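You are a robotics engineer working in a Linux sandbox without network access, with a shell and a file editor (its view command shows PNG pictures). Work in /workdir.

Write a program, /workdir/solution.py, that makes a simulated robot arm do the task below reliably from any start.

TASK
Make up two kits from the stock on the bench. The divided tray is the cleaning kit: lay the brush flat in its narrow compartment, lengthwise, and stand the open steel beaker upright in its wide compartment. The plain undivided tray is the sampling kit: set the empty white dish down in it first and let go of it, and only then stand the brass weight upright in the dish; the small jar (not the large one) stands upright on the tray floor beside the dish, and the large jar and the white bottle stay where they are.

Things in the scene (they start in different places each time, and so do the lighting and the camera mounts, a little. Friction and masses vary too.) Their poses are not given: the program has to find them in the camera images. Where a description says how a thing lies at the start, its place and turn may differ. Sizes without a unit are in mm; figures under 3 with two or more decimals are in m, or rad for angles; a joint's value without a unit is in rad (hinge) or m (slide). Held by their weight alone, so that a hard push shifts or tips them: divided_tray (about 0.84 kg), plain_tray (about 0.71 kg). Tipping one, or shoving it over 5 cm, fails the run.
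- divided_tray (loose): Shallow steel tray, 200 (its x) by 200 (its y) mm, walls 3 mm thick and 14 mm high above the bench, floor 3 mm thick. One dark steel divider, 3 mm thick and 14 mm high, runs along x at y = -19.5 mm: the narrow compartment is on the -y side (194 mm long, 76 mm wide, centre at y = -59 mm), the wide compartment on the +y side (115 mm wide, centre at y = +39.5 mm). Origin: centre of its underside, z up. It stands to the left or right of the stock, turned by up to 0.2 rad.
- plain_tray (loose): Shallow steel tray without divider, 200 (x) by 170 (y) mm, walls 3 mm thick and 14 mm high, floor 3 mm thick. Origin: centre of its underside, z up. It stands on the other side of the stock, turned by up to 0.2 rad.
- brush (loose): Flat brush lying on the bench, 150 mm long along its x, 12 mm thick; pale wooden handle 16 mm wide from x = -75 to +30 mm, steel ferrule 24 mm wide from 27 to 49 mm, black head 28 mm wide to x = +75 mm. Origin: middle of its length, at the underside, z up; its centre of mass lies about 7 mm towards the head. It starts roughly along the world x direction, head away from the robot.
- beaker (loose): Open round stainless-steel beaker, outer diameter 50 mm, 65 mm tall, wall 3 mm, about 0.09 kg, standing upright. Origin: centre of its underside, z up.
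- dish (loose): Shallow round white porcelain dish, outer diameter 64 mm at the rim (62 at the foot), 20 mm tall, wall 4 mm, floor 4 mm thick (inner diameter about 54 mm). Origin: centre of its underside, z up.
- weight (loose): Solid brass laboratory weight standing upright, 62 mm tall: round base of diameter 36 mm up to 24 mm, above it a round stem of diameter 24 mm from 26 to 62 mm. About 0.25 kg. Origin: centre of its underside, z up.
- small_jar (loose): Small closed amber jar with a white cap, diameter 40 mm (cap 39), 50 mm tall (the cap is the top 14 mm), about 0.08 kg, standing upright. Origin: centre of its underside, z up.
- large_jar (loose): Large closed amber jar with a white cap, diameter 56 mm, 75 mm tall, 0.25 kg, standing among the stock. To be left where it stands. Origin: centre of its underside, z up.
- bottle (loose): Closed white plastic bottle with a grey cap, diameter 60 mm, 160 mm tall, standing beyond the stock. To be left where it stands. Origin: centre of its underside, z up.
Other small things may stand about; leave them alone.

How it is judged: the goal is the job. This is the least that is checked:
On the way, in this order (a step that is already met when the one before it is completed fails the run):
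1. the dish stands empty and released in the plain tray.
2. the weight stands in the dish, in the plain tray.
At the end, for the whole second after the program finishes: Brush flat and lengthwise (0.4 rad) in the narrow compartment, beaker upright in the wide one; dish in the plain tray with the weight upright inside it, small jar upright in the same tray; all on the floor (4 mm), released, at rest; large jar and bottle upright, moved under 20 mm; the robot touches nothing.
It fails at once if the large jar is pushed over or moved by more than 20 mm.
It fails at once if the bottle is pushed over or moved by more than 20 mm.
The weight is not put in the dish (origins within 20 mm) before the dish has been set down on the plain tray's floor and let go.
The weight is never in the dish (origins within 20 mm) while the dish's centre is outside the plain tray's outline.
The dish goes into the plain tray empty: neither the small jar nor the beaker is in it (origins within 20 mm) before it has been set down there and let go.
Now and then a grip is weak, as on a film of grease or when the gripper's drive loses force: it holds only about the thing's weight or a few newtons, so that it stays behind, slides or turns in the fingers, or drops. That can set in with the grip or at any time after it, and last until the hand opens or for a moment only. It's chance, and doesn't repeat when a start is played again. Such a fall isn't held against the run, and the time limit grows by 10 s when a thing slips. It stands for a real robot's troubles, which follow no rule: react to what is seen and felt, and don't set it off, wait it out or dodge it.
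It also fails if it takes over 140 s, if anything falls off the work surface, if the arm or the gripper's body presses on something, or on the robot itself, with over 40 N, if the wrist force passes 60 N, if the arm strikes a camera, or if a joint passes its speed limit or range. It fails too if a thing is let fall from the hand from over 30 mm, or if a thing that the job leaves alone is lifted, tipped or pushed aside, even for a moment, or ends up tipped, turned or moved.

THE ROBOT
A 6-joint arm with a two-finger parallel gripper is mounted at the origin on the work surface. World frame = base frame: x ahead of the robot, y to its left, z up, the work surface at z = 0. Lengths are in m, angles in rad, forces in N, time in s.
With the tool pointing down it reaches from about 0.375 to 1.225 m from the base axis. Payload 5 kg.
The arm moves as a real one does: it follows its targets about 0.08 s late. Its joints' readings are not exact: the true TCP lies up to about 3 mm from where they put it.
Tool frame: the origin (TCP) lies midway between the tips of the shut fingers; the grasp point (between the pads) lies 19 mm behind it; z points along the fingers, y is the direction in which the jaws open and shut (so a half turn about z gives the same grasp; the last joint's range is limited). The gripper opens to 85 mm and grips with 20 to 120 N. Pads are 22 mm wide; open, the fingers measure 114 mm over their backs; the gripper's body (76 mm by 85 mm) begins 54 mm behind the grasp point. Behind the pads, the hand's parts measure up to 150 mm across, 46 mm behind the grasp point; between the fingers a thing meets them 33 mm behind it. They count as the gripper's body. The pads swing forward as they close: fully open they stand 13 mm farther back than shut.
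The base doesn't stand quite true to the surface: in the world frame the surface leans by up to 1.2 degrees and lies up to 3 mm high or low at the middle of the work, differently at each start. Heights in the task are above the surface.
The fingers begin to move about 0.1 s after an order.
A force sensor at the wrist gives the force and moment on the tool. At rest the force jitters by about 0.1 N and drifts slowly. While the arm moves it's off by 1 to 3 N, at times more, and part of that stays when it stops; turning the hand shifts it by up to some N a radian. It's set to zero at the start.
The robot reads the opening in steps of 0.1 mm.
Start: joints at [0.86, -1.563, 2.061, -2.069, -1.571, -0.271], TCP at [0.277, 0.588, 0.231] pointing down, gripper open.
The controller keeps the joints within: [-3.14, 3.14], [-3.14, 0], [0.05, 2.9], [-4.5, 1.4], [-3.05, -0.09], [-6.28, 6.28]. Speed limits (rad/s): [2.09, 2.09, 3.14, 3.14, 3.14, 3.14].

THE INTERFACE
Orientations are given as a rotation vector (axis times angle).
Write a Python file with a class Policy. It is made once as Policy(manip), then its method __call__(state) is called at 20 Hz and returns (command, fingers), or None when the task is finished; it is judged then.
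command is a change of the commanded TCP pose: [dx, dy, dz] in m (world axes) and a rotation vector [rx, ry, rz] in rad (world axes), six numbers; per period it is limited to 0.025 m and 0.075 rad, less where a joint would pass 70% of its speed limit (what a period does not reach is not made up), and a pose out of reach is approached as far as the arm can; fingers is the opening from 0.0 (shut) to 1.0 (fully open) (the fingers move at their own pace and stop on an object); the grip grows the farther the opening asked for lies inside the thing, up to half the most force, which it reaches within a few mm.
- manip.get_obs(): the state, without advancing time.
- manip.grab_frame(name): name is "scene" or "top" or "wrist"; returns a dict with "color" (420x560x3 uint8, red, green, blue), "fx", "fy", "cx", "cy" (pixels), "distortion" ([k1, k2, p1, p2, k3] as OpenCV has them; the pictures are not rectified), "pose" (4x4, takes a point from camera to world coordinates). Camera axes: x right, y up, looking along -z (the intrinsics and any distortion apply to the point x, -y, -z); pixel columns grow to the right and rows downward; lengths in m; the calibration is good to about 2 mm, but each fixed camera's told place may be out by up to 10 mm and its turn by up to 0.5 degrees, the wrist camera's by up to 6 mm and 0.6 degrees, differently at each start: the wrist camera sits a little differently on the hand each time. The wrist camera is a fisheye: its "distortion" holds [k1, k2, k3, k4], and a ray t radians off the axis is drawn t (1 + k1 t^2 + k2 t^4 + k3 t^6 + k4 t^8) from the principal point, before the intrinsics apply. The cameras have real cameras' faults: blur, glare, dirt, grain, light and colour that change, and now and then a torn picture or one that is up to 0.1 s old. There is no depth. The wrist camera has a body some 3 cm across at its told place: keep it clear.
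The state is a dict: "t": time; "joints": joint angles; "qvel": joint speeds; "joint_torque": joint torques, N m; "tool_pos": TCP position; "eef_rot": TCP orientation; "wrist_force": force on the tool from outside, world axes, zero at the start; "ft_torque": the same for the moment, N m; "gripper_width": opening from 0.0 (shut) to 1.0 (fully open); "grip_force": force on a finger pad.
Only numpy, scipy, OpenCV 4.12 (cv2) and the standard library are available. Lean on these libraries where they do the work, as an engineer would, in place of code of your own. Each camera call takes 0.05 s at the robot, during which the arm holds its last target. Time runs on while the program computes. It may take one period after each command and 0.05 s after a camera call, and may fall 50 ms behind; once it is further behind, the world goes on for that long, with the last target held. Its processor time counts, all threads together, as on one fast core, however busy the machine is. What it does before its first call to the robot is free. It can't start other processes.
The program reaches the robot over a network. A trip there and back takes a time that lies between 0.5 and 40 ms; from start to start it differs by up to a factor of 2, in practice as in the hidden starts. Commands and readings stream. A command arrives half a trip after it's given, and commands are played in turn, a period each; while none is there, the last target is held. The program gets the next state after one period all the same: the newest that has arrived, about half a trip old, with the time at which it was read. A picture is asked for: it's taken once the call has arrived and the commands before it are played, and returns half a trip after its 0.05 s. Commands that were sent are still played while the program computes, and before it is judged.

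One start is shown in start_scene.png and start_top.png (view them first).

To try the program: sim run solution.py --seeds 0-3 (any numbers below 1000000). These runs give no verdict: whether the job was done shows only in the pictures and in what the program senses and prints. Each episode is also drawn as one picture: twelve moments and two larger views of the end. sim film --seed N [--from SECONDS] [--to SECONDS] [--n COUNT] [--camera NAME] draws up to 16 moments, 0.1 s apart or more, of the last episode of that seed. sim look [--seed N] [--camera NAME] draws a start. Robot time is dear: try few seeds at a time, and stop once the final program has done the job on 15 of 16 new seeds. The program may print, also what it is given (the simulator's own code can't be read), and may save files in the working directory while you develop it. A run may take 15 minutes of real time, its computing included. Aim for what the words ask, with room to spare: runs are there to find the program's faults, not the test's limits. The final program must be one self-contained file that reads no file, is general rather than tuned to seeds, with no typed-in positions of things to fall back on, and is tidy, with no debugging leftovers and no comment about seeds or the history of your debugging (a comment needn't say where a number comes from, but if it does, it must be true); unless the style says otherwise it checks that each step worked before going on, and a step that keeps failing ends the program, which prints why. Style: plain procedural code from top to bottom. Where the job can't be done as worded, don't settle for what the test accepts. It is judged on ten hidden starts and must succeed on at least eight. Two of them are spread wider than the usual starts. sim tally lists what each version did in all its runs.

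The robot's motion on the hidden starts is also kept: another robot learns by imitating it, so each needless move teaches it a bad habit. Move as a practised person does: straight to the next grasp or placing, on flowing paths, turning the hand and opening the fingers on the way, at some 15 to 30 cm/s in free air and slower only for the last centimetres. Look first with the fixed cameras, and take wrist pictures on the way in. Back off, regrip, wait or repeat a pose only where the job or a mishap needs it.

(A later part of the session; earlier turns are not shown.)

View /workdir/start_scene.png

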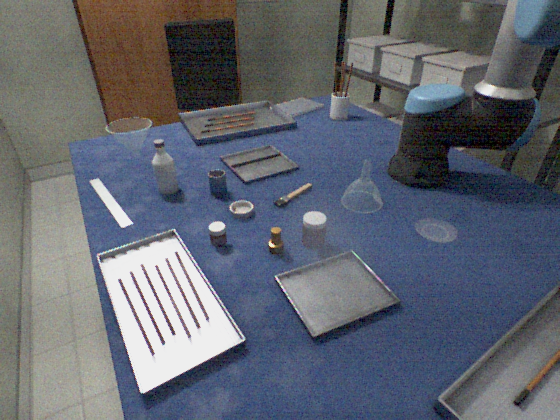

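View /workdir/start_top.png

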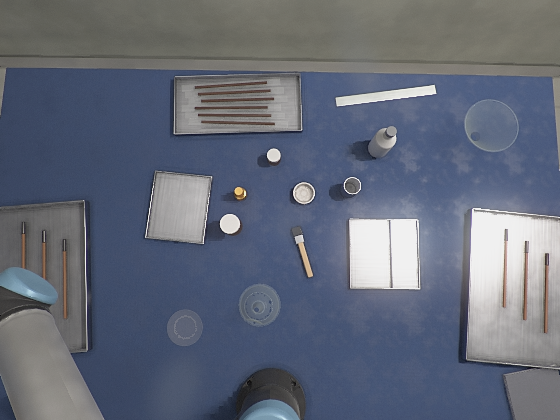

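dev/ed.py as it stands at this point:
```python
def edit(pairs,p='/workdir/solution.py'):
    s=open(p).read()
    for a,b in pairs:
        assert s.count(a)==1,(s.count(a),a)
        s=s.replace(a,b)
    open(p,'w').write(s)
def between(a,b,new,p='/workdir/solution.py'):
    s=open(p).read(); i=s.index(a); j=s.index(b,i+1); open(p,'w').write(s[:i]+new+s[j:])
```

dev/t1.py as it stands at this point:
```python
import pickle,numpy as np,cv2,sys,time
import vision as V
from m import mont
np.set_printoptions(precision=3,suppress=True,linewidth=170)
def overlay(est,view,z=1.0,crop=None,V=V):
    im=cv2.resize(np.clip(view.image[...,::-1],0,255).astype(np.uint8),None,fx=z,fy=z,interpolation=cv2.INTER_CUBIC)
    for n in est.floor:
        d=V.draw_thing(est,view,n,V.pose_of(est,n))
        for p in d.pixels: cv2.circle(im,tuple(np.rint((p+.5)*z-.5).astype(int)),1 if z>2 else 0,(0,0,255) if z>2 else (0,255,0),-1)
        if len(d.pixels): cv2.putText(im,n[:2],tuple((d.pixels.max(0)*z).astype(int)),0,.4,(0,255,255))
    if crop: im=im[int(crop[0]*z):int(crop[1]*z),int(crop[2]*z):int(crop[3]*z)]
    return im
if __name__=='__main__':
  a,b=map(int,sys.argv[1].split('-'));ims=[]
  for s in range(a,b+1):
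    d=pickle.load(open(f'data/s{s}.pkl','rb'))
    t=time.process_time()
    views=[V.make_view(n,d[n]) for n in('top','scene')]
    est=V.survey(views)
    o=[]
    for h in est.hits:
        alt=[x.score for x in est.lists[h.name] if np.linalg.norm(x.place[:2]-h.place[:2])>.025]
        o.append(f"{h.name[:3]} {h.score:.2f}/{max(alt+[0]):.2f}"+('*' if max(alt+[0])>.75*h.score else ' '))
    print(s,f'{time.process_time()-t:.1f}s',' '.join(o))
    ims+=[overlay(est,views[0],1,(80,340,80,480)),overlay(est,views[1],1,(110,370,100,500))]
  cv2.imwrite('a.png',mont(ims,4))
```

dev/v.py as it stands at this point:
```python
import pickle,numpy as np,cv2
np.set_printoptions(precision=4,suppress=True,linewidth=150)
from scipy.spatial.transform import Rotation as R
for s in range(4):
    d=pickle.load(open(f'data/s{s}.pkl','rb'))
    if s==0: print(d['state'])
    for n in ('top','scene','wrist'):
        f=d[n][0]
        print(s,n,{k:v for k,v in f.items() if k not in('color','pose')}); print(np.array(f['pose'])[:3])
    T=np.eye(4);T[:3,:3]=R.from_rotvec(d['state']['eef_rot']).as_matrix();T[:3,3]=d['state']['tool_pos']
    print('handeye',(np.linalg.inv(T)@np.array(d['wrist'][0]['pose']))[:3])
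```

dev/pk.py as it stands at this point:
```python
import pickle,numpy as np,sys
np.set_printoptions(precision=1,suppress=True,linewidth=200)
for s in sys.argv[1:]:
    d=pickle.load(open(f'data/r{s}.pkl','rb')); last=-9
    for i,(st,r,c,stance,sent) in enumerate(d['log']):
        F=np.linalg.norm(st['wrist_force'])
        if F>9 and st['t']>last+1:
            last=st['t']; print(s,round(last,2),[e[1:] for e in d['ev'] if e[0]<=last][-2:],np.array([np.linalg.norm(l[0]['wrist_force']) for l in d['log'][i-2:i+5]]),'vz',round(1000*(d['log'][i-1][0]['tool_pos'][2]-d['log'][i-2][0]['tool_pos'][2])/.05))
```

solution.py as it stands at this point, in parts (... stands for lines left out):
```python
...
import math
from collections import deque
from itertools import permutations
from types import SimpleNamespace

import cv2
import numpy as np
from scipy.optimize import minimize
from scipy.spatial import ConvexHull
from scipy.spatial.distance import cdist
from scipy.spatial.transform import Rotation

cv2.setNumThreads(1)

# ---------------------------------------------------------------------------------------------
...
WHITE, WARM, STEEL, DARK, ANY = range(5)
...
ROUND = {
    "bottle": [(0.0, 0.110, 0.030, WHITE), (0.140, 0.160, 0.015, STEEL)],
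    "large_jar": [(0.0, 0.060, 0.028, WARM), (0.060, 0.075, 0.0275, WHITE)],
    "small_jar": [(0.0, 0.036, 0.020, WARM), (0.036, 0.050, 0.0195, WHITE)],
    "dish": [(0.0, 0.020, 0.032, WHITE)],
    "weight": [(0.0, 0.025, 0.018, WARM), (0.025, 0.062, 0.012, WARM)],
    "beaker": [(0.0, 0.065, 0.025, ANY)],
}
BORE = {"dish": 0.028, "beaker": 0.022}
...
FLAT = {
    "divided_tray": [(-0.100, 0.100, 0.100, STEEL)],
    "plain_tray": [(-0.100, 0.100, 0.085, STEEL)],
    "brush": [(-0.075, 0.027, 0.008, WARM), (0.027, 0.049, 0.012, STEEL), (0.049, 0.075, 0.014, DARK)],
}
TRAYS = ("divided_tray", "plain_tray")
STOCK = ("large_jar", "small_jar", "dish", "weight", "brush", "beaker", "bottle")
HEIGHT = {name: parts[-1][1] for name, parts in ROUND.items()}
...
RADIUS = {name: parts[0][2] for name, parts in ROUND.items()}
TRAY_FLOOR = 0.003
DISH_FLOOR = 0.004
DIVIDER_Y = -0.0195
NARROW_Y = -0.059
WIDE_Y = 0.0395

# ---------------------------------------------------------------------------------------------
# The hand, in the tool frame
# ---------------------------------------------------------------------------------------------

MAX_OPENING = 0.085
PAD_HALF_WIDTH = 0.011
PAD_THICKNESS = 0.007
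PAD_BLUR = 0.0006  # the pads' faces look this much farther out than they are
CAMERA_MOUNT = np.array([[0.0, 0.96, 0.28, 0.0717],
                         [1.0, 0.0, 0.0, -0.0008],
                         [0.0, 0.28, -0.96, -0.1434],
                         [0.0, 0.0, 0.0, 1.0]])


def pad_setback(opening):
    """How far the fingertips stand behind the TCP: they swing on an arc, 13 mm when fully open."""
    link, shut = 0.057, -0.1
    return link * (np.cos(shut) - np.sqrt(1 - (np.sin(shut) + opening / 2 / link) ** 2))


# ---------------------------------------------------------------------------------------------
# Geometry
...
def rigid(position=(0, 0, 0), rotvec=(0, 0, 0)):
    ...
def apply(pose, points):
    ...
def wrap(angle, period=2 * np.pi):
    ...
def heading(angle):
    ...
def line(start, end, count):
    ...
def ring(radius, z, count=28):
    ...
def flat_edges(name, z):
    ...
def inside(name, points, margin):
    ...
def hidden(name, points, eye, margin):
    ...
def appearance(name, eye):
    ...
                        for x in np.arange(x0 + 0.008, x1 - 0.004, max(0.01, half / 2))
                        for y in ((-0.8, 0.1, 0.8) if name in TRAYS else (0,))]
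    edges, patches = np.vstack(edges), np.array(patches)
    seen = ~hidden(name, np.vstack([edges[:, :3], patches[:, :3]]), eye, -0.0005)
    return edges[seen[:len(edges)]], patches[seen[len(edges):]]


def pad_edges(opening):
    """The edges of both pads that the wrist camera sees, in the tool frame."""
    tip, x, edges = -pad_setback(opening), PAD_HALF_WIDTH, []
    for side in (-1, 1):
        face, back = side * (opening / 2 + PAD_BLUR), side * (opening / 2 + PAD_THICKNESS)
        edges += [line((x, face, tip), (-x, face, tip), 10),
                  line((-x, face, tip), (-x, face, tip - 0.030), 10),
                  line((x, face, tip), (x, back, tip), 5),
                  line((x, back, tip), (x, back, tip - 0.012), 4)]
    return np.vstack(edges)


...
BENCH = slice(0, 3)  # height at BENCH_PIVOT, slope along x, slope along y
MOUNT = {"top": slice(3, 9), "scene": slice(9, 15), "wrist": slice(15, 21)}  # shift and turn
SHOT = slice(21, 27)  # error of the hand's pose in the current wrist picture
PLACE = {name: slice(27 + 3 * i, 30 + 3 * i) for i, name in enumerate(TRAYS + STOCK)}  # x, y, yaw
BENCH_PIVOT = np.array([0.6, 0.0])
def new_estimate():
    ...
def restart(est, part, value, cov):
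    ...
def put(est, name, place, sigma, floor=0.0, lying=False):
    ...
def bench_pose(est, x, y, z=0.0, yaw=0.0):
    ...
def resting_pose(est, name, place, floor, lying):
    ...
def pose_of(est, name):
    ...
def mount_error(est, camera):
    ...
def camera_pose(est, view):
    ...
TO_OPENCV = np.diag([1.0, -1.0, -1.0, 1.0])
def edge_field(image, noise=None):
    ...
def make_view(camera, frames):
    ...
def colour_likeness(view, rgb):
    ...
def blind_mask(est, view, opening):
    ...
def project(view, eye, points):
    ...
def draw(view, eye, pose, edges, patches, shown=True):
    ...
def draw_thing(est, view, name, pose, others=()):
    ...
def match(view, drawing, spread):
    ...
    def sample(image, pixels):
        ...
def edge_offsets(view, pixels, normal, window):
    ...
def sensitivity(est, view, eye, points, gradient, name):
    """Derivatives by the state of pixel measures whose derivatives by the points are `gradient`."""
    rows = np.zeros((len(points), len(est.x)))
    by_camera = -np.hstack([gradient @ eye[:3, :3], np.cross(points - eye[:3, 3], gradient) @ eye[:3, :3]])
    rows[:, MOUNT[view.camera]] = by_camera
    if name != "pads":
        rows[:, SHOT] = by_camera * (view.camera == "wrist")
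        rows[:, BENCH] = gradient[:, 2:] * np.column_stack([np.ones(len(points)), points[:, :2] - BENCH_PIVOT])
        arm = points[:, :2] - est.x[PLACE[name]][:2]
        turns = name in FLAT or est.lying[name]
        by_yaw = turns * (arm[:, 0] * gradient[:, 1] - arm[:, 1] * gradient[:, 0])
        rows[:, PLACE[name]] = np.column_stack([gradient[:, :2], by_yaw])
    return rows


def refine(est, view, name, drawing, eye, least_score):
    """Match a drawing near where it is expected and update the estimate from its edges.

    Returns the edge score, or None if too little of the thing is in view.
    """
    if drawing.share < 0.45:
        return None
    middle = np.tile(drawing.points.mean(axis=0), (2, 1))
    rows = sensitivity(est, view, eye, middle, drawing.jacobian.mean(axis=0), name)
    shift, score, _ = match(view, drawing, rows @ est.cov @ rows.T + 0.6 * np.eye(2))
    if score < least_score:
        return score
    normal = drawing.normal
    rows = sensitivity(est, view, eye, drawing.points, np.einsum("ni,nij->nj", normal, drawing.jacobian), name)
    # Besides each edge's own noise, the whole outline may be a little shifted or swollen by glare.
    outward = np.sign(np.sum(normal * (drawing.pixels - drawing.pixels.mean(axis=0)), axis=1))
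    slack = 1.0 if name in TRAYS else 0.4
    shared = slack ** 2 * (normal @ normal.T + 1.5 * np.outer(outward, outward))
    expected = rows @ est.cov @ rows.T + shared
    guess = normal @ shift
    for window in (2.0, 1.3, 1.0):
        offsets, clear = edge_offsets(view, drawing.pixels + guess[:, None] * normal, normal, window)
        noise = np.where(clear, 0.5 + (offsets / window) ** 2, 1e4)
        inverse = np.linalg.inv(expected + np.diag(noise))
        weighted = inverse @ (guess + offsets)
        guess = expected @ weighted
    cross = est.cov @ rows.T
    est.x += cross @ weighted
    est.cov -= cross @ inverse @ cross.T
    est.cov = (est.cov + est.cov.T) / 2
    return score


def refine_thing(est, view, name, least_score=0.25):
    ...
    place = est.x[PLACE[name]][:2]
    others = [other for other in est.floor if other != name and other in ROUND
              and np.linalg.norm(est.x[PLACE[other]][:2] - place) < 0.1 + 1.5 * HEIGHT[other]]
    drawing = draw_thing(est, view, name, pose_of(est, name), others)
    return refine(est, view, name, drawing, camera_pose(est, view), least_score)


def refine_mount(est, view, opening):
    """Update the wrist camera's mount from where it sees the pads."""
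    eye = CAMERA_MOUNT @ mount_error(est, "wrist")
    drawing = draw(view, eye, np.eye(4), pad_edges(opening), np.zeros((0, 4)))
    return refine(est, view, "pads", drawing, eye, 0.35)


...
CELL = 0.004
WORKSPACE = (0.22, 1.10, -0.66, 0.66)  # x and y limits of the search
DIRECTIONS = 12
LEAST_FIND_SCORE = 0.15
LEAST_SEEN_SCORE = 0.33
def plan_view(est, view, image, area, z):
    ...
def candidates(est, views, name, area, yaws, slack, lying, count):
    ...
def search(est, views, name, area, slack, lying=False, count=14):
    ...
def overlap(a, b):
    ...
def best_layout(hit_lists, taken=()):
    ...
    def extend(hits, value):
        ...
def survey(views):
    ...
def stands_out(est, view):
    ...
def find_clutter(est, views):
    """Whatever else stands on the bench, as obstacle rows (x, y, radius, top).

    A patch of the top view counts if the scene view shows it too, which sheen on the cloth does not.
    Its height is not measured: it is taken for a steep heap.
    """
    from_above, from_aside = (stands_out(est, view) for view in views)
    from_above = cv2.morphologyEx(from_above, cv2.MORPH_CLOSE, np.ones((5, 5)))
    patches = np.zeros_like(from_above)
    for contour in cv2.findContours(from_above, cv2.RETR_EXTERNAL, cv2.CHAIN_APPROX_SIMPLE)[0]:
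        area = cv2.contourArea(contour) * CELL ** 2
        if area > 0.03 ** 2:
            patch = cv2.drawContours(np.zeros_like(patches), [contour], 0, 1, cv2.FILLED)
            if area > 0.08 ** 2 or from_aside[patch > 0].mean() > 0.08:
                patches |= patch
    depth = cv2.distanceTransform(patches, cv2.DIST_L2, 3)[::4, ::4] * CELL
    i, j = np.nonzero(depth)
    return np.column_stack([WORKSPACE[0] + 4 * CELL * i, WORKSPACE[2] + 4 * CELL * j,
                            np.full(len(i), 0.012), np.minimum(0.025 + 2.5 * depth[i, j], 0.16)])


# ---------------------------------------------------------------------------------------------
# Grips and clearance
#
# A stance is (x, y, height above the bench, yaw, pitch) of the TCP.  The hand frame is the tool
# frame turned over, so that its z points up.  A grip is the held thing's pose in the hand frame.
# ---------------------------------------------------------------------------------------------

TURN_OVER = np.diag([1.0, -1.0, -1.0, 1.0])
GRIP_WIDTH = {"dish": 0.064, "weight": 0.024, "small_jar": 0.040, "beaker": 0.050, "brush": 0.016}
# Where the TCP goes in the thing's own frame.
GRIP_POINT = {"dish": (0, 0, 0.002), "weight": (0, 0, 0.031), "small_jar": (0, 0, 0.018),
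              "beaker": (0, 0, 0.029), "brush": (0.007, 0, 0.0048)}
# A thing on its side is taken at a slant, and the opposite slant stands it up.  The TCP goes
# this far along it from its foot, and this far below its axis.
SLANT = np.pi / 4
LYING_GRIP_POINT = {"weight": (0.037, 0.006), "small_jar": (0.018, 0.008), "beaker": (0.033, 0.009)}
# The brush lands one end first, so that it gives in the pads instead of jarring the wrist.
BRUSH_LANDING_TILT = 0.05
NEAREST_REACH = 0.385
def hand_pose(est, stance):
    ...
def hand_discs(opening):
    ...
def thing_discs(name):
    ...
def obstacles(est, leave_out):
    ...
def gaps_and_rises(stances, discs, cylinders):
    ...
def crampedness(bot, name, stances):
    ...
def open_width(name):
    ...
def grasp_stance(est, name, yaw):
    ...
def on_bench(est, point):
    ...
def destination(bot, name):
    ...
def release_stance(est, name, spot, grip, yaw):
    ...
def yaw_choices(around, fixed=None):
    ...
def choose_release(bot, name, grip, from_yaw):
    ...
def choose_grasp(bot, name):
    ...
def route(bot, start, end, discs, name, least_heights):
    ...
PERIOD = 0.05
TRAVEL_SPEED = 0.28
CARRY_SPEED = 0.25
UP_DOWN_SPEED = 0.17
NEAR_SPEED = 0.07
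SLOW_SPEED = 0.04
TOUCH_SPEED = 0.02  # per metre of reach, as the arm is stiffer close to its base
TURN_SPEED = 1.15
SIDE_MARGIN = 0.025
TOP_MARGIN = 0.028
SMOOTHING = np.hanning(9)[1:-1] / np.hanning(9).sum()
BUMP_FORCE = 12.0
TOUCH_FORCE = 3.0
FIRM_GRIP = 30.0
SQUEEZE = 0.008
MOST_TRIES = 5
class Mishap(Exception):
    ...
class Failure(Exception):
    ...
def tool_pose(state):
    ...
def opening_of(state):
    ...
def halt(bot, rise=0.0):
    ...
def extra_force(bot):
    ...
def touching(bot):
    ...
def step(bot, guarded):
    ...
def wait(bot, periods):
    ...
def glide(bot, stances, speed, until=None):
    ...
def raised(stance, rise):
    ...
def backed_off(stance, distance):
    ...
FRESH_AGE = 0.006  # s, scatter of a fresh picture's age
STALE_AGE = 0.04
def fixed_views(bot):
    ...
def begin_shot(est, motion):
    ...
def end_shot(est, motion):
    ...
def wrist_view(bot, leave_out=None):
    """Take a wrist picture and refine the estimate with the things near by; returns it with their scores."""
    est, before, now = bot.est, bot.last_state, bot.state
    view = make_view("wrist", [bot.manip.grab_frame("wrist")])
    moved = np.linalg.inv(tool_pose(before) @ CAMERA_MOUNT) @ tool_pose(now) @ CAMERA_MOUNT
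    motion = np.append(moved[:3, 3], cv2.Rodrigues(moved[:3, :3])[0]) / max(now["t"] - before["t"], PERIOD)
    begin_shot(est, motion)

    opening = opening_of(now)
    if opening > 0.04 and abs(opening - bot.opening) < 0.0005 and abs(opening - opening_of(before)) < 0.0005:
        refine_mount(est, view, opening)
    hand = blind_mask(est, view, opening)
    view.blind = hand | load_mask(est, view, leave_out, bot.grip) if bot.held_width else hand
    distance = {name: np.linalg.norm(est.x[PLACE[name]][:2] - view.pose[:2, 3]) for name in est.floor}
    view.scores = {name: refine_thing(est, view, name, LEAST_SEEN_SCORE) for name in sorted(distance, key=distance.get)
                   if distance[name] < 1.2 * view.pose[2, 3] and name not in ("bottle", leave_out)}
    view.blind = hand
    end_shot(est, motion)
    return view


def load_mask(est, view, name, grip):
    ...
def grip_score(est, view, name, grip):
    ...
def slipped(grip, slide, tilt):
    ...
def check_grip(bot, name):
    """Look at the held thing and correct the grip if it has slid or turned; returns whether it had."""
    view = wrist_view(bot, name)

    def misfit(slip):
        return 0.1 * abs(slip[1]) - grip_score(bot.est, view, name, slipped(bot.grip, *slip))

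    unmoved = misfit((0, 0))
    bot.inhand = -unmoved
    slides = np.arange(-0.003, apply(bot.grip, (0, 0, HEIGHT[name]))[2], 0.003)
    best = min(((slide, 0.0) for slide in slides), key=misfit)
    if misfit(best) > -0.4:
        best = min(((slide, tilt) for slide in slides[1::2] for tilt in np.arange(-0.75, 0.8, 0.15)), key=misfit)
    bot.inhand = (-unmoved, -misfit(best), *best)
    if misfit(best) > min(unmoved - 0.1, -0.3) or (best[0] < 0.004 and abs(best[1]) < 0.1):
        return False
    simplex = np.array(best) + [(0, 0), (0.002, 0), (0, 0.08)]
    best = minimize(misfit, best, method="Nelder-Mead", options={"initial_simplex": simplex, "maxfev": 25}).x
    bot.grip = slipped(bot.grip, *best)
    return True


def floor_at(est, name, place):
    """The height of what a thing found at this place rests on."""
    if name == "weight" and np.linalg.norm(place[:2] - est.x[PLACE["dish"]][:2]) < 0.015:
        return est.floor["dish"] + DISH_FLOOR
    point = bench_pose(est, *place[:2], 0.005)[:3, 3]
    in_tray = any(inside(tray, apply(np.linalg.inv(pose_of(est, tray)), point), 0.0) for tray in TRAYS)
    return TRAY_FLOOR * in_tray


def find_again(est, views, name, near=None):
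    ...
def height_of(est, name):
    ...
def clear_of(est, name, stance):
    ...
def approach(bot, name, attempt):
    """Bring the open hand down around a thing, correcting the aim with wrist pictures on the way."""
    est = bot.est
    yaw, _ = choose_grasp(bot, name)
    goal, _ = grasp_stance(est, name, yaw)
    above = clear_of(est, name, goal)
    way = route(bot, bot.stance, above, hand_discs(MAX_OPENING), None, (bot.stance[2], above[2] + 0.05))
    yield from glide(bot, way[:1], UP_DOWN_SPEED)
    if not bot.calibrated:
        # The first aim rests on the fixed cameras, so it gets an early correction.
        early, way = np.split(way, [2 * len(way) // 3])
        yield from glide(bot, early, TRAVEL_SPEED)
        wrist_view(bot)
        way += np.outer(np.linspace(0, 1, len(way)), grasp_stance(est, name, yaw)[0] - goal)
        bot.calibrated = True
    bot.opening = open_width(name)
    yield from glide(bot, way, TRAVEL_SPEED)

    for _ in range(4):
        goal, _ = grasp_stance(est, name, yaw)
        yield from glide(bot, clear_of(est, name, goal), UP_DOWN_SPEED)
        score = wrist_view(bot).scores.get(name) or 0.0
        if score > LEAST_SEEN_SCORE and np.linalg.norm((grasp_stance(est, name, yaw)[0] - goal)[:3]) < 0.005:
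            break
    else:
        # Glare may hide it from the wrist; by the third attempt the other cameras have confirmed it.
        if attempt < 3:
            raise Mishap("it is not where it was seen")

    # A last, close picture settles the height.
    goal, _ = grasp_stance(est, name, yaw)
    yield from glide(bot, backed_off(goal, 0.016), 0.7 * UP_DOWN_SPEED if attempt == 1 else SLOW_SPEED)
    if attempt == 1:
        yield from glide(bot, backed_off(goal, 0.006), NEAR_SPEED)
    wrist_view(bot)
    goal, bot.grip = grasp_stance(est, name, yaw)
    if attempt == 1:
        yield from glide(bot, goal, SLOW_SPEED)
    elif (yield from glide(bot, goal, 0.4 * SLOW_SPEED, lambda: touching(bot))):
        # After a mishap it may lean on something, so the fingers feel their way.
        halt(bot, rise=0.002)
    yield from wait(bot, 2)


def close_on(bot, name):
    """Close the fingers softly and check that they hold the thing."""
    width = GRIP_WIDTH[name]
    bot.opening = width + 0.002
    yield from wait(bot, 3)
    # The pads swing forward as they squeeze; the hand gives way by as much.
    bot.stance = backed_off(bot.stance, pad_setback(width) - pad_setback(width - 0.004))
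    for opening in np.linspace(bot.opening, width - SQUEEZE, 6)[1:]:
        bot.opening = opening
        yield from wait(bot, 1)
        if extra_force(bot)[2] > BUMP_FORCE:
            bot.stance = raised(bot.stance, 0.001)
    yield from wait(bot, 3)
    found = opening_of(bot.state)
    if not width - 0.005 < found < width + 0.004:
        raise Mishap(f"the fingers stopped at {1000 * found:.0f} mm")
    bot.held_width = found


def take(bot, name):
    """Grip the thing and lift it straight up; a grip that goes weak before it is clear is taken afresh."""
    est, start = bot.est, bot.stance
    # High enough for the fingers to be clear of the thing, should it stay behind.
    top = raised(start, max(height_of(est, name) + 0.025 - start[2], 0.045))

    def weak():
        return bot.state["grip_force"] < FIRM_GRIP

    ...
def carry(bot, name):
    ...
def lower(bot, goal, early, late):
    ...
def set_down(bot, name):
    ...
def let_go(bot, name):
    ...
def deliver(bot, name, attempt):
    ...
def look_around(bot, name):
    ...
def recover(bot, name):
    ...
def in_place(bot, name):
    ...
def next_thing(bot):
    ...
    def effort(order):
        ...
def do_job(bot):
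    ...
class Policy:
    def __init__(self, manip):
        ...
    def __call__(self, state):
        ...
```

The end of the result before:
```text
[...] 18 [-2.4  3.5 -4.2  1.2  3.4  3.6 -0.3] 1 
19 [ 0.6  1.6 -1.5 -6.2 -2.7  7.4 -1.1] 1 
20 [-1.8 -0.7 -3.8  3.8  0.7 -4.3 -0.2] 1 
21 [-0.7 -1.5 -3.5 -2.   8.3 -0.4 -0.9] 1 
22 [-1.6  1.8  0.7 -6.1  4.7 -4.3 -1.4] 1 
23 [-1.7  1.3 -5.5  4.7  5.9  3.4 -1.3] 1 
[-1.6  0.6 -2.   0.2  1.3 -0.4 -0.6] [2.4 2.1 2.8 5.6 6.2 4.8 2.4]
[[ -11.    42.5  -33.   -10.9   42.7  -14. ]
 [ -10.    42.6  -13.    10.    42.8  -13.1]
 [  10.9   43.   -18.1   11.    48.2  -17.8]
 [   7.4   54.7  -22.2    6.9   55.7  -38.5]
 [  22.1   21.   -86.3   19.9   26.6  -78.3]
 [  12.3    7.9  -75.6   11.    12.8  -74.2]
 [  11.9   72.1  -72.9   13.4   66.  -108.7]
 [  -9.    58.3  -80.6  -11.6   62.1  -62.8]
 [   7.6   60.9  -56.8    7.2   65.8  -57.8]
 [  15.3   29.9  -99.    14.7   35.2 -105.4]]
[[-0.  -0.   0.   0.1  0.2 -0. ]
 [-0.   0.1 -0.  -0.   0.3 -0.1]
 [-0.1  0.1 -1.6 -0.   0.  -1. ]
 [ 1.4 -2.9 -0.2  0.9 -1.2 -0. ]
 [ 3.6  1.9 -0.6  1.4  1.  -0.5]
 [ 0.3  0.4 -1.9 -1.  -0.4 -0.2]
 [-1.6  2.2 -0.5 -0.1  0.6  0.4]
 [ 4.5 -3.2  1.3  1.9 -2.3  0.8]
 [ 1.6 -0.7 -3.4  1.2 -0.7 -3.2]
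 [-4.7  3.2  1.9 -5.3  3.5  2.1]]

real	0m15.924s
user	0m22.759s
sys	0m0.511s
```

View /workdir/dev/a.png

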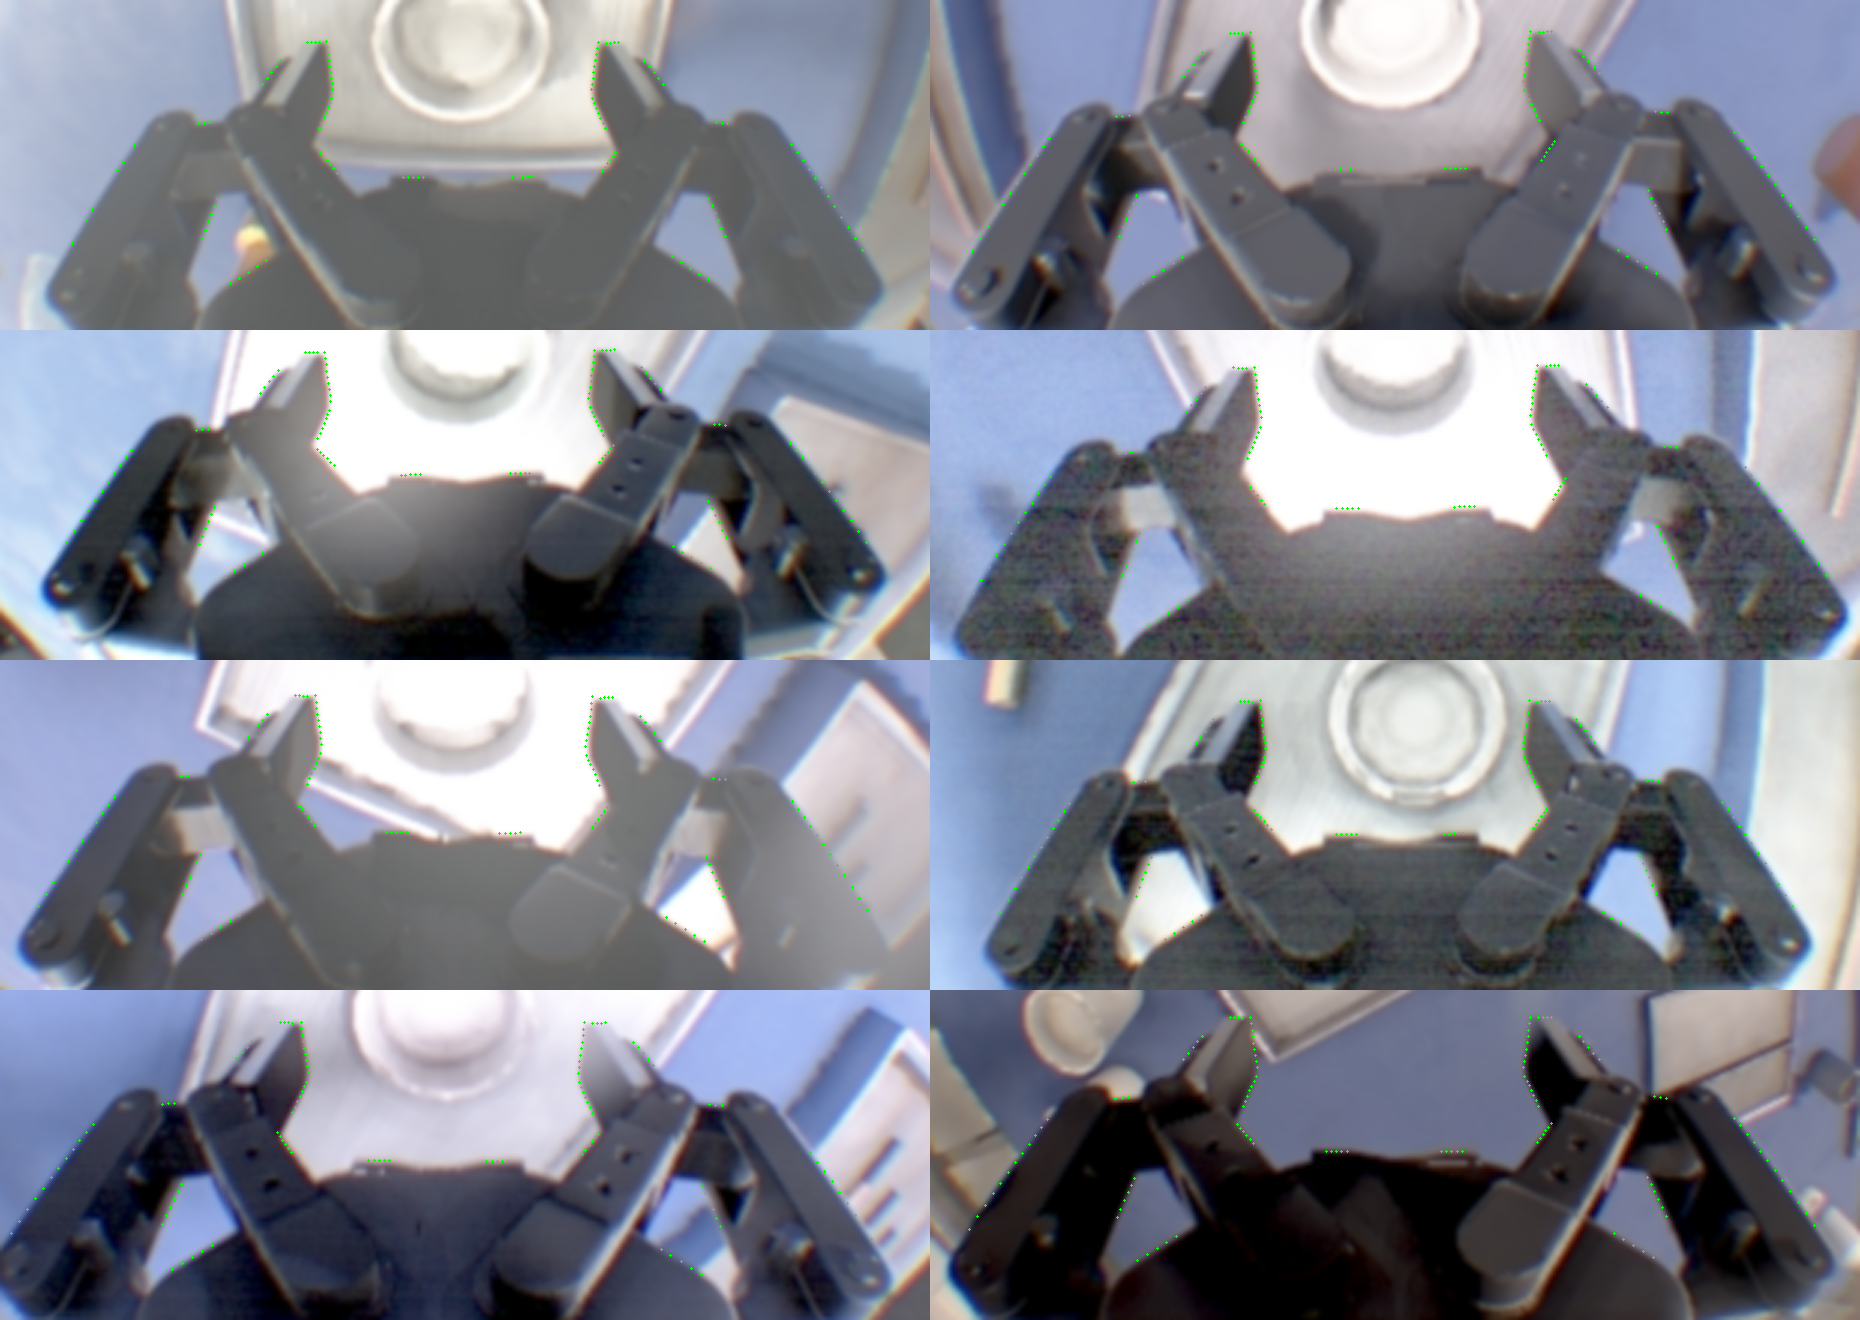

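```bash
cd /workdir/dev; python3 - <<'E'
from ed import *
import pickle,numpy as np
E,cnt,M=pickle.load(open('hand.pkl','rb'))
E=(E+0.0022*np.array([.28,0,-.96]))*1000
names=["pad face, far edge","pad face, tip","pad top","finger back","inner link","palm","outer link, outside","outer link, inside","finger foot","body"]
rows="".join(f"    (({a[0]:.1f}, {a[1]:.1f}, {a[2]:.1f}), ({b[0]:.1f}, {b[1]:.1f}, {b[2]:.1f}), {n}),  # {t}\n" for (a,b),n,t in zip(E,cnt,names))
between("PAD_HALF_WIDTH =","CAMERA_MOUNT =","")
edit([("def pad_setback(",'''def pad_setback('''),
('''                         [0.0, 0.0, 0.0, 1.0]])
''','''                         [0.0, 0.0, 0.0, 1.0]])
# One half of the fully open hand's outline against the bench, as the wrist camera sees it:
# (from, to, number of points), in mm.  The first three lines are the pad.
HAND_OUTLINE = [
'''+rows+"]\n"),
('''    if name != "pads":''','''    if name != "hand":'''),
('''    outward = np.sign(np.sum(normal * (drawing.pixels - drawing.pixels.mean(axis=0)), axis=1))
''','''    outward = np.sign(np.sum(normal * (drawing.pixels - drawing.pixels.mean(axis=0)), axis=1))
    if name == "hand":
        outward[:] = 1
'''),
('''    if opening > 0.04 and abs(opening - bot.opening) < 0.0005 and abs(opening - opening_of(before)) < 0.0005:
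        refine_mount(est, view, opening)
''','''    if min(opening, opening_of(before), bot.opening) > MAX_OPENING - 0.0003:
        refine_mount(est, view)
'''),
('''        bot.calibrated = True
    bot.opening = open_width(name)
''','''        bot.calibrated = True
    else:
        bot.opening = open_width(name)
'''),
('''    # A last, close picture settles the height.
''','''    # A last, close picture settles the height.
    bot.opening = open_width(name)
'''),
('(0.007, 0, 0.0048)','(0.007, 0, 0.0052)'),
])
between("def pad_edges(","# -----",'''def hand_edges(lines):
    """Edges of both halves of the hand, all running the same way round it."""
    mirror = np.array([0.001, -0.001, 0.001])
    return np.vstack([line(abs(mirror) * start, abs(mirror) * end, count) for start, end, count in lines]
                     + [line(mirror * end, mirror * start, count) for start, end, count in lines])


''')
between("def refine_mount(","# -----",'''def refine_mount(est, view):
    """Update the wrist camera's mount from the outline of the open hand.

    The pads give a start; the parts close to the lens are then fitted on trial, and once for good.
    """
    x, cov = est.x.copy(), est.cov.copy()
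    for lines in (HAND_OUTLINE[:3], HAND_OUTLINE, HAND_OUTLINE):
        est.cov = cov.copy()
        eye = CAMERA_MOUNT @ mount_error(est, "wrist")
        drawing = draw(view, eye, np.eye(4), hand_edges(lines), np.zeros((0, 4)))
        score = refine(est, view, "hand", drawing, eye, 0.15)
    if score < 0.45:
        est.x, est.cov = x, cov
    return score


''')
between("    if attempt == 1:\n        yield from glide(bot, goal, SLOW","def take(",'''    # After a mishap it may lean on something, so the fingers feel their way.
    if (yield from glide(bot, goal, SLOW_SPEED * (1.0 if attempt == 1 else 0.35), lambda: touching(bot))):
        halt(bot, rise=0.003)
    for _ in range(2 if attempt == 1 else 6):
        yield from give_way(bot, TOUCH_FORCE, 0.003)


def give_way(bot, force, rise):
    """Let a period pass, and rise at once if the fingers press down harder than this."""
    yield from wait(bot, 1)
    if extra_force(bot)[2] > force:
        halt(bot, rise)


def close_on(bot, name):
    """Close the fingers softly and check that they hold the thing."""
    width = GRIP_WIDTH[name]
    bot.opening = width + 0.002
    for _ in range(3):
        yield from give_way(bot, 2 * TOUCH_FORCE, 0.003)
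    # The pads swing forward as they squeeze; the hand rises by as much.
    bot.stance = backed_off(bot.stance, pad_setback(width) - pad_setback(width - 0.004))
    for opening in np.linspace(bot.opening, width - SQUEEZE, 6)[1:]:
        bot.opening = opening
        yield from give_way(bot, BUMP_FORCE, 0.0015)
    yield from wait(bot, 3)
    found = opening_of(bot.state)
    if not width - 0.005 < found < width + 0.004:
        raise Mishap(f"the fingers stopped at {1000 * found:.0f} mm")
    bot.held_width = found


''')
between("    unmoved = misfit((0, 0))","def floor_at",'''    unmoved = misfit((0, 0))
    slides = np.arange(0, apply(bot.grip, (0, 0, HEIGHT[name]))[2], 0.003)
    best = min(((slide, 0.0) for slide in slides), key=misfit)
    # An upright round thing hangs straight by its own weight; the others can turn.
    if misfit(best) > -0.5 and (name == "brush" or bot.est.lying[name]):
        best = min(((slide, tilt) for slide in slides[::2] for tilt in np.arange(-0.75, 0.8, 0.15)), key=misfit)
    bot.inhand = (-unmoved, -misfit(best), *best)
    if misfit(best) > min(unmoved - 0.12, -0.45) or (best[0] < 0.004 and abs(best[1]) < 0.1):
        return False
    bot.grip = slipped(bot.grip, *best)
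    return True


''')
edit([("from scipy.optimize import minimize\n","")])
E
cat > t5.py <<'E'
import sys;sys.path.insert(0,'..')
import pickle,numpy as np,cv2,time
import solution as V
np.set_printoptions(precision=1,suppress=True,linewidth=200)
M=pickle.load(open('hand.pkl','rb'))[2]
for s in range(24):
    d=pickle.load(open(f'data/s{s}.pkl','rb')); est=V.new_estimate(); v=V.make_view('wrist',d['wrist']); t=time.time()
    r=V.refine_mount(est,v); print(s,round(r,2),est.x[15:21]*1000,(est.x[15:21]-M[s,:6])*1000,np.sqrt(np.diag(est.cov))[15:21]*1000,round(1000*(time.time()-t)))
E
OMP_NUM_THREADS=1 python3 t5.py
cat > t6.py <<'E'
import sys;sys.path.insert(0,'..')
import pickle,numpy as np,cv2,time
import solution as V
from t1 import overlay
np.set_printoptions(precision=3,suppress=True,linewidth=200)
def load(s,t0):
    d=pickle.load(open(f'data/r{s}.pkl','rb'))
    t=[f[1] for f in d['frames'] if f[0]=='scene' and f[1]>float(t0)][0]
    views=[V.make_view(n,[f[2] for f in d['frames'] if f[0]==n and f[1]==t]) for n in('top','scene','wrist')]
    vs=[v for v in d['vs'] if v['t']==t][0]
    est=V.new_estimate(); est.cov*=.01; est.x=vs['est']['x'].copy(); est.floor=dict(vs['est']['floor']); est.lying=dict(vs['est']['lying'])
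    views[2].blind=V.blind_mask(est,views[2],vs['opening'])
    p=[l[0]['tool_pos'] for l in d['log'] if l[0]['t']==t][0]
    return est,views,p,vs['args'][0]
if __name__=='__main__':
  for s,t0 in((13,20),(14,30)):
    est,views,p,name=load(s,t0); area=(p[0]-.16,p[0]+.16,p[1]-.16,p[1]+.16)
    for vv in (views[1:],views[2:]):
      for h in (0,0.012):
        est.x[0]+=h
        print(s,len(vv),h,[(x.place,round(float(x.score),2)) for x in V.search(est,vv,name,area,1)[:3]]); est.x[0]-=h
E
python3 t6.py
```

```text
0 0.8 [ -3.4   2.8   0.    2.6  -0.  -11.1] [ 0.1 -0.   2.3  1.5  0.  -2.2] [0.3 0.2 0.2 3.  2.6 1.6] 13
1 0.84 [ 1.9  1.6  0.2  2.2 -1.4 -2.2] [0.  0.  2.1 0.2 1.4 0.9] [0.2 0.2 0.2 2.9 2.6 1.6] 13
2 0.79 [-1.8  3.5  2.9  1.   7.3  5.7] [ 0.1 -0.1  2.3  1.9  1.8  2.4] [0.3 0.2 0.2 3.1 2.7 1.7] 12
3 0.76 [-2.1 -0.3 -1.9 -0.1 -1.5 -1.2] [-0.1 -0.2  1.9  1.  -0.8  1.8] [0.2 0.2 0.2 2.9 2.6 1.5] 12
4 0.79 [-1.4 -2.6  4.  -1.5  1.7 -6.5] [0.  0.  2.3 0.5 0.6 0.5] [0.3 0.2 0.2 3.  2.7 1.6] 12
5 0.78 [-2.8 -4.   1.4 -7.7  2.7  1.4] [-0.   0.1  2.1 -0.3  0.   0. ] [0.3 0.2 0.2 2.9 2.7 1.6] 12
6 0.81 [-3.1  0.5 -3.2  2.   2.8 -4.9] [-0.1 -0.   2.2  0.4 -0.   1. ] [0.2 0.2 0.2 2.9 2.6 1.5] 12
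7 0.83 [ 0.4 -0.4 -0.7  3.4  3.  -2.7] [ 0.1 -0.   2.1  1.3  1.2  0.7] [0.2 0.2 0.2 2.9 2.6 1.5] 12
8 0.83 [ 0.7  1.  -0.2  1.6  4.9  4.9] [ 0.1  0.   2.2  0.3  0.9 -0. ] [0.2 0.2 0.2 3.  2.6 1.6] 12
9 0.8 [-3.1  0.9 -0.8 -7.4  5.4 -4. ] [-0.1  0.1  2.  -0.2 -1.4 -1. ] [0.2 0.2 0.2 2.9 2.6 1.6] 12
10 0.83 [ 1.3  2.1  4.1 -1.3 -4.8 -3.9] [-0.2 -0.1  2.1  1.  -1.3  0.9] [0.3 0.2 0.2 3.  2.7 1.7] 11
11 0.84 [-1.9  3.3  3.6  0.9 10.1  1.5] [-0.1 -0.   2.1  1.  -0.4  1. ] [0.3 0.2 0.2 3.  2.6 1.6] 11
12 0.82 [-1.7 -1.4 -3.4 -0.6 -1.6  1. ] [-0.2  0.   2.2  0.  -0.9  1.5] [0.2 0.2 0.2 2.9 2.6 1.5] 11
13 0.8 [-3.3  1.  -1.6 -4.7  9.6  0.3] [ 0.2 -0.   2.1 -0.2  1.7  0.1] [0.2 0.2 0.2 2.9 2.6 1.6] 11
14 0.78 [-3.3  2.5  0.3 -3.3 -1.3 -0.4] [-0.2 -0.1  2.   0.1 -0.7  2.4] [0.2 0.2 0.2 3.  2.6 1.6] 11
15 0.76 [ 2.4 -1.4 -3.1  8.4 -7.5  2.5] [-0.2 -0.1  2.3  3.3 -0.8  1.5] [0.2 0.2 0.2 2.9 2.6 1.6] 12
16 0.79 [-0.3  2.5 -1.4  5.2  6.   4.3] [ 0.  -0.4  1.9  1.6  2.   1.8] [0.2 0.2 0.2 2.9 2.6 1.6] 11
17 0.81 [-0.3 -2.3 -4.2 -3.4  4.9  3.9] [  9.3   0.7 -10.1 -24.5  26.2  -9.3] [0.2 0.2 0.2 2.9 2.6 1.5] 11
18 0.83 [-2.3  3.5 -2.   1.6  3.5  3.7] [ 0.  -0.   2.2  0.4  0.1  0.1] [0.2 0.2 0.2 3.  2.6 1.6] 12
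19 0.83 [ 0.6  1.7  0.7 -7.  -2.5  8.4] [-0.1  0.1  2.2 -0.8  0.2  1. ] [0.2 0.2 0.2 2.9 2.6 1.6] 12
20 0.82 [-1.8 -0.7 -1.6  3.9  0.6 -4.8] [ 0.1 -0.   2.2  0.1 -0.  -0.5] [0.2 0.2 0.2 2.9 2.6 1.5] 13
21 0.78 [-0.7 -1.5 -1.4 -1.7  8.4  0.1] [0.  0.1 2.1 0.3 0.1 0.5] [0.2 0.2 0.2 2.9 2.6 1.5] 12
22 0.78 [-1.5  1.7  2.9 -5.2  4.8 -4.7] [ 0.1 -0.   2.2  0.9  0.1 -0.4] [0.3 0.2 0.2 3.  2.7 1.6] 12
23 0.83 [-1.6  1.3 -3.2  4.5  5.5  2.5] [ 0.  -0.   2.2 -0.2 -0.4 -0.9] [0.2 0.2 0.2 2.9 2.6 1.5] 12
13 2 0 [(array([ 0.376, -0.214, -3.142]), 0.17), (array([ 0.424, -0.218, -3.142]), 0.14), (array([ 0.404, -0.214, -3.142]), 0.14)]
13 2 0.012 [(array([ 0.356, -0.214, -3.142]), 0.13), (array([ 0.456, -0.218, -0.042]), 0.12), (array([ 0.316, -0.25 , -1.542]), 0.11)]
13 1 0 [(array([ 0.384, -0.306,  2.258]), 0.28), (array([ 0.28 , -0.346, -1.642]), 0.15), (array([ 0.34 , -0.21 ,  3.058]), 0.15)]
13 1 0.012 [(array([ 0.392, -0.31 ,  2.258]), 0.23), (array([ 0.38 , -0.218,  3.058]), 0.15), (array([ 0.352, -0.218, -3.142]), 0.13)]
14 2 0 [(array([ 0.55 , -0.273, -0.042]), 0.46), (array([ 0.498, -0.277, -3.142]), 0.41), (array([ 0.57 , -0.273,  0.058]), 0.33)]
14 2 0.012 [(array([ 0.554, -0.269, -0.042]), 0.46), (array([ 0.506, -0.269, -3.142]), 0.4), (array([ 0.574, -0.269, -0.042]), 0.32)]
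14 1 0 [(array([ 0.55 , -0.273, -0.042]), 0.46), (array([ 0.502, -0.273, -3.142]), 0.43), (array([ 0.574, -0.273,  0.058]), 0.36)]
14 1 0.012 [(array([ 0.554, -0.273,  0.058]), 0.52), (array([ 0.514, -0.273, -3.142]), 0.37), (array([ 0.574, -0.273, -0.042]), 0.36)]
```

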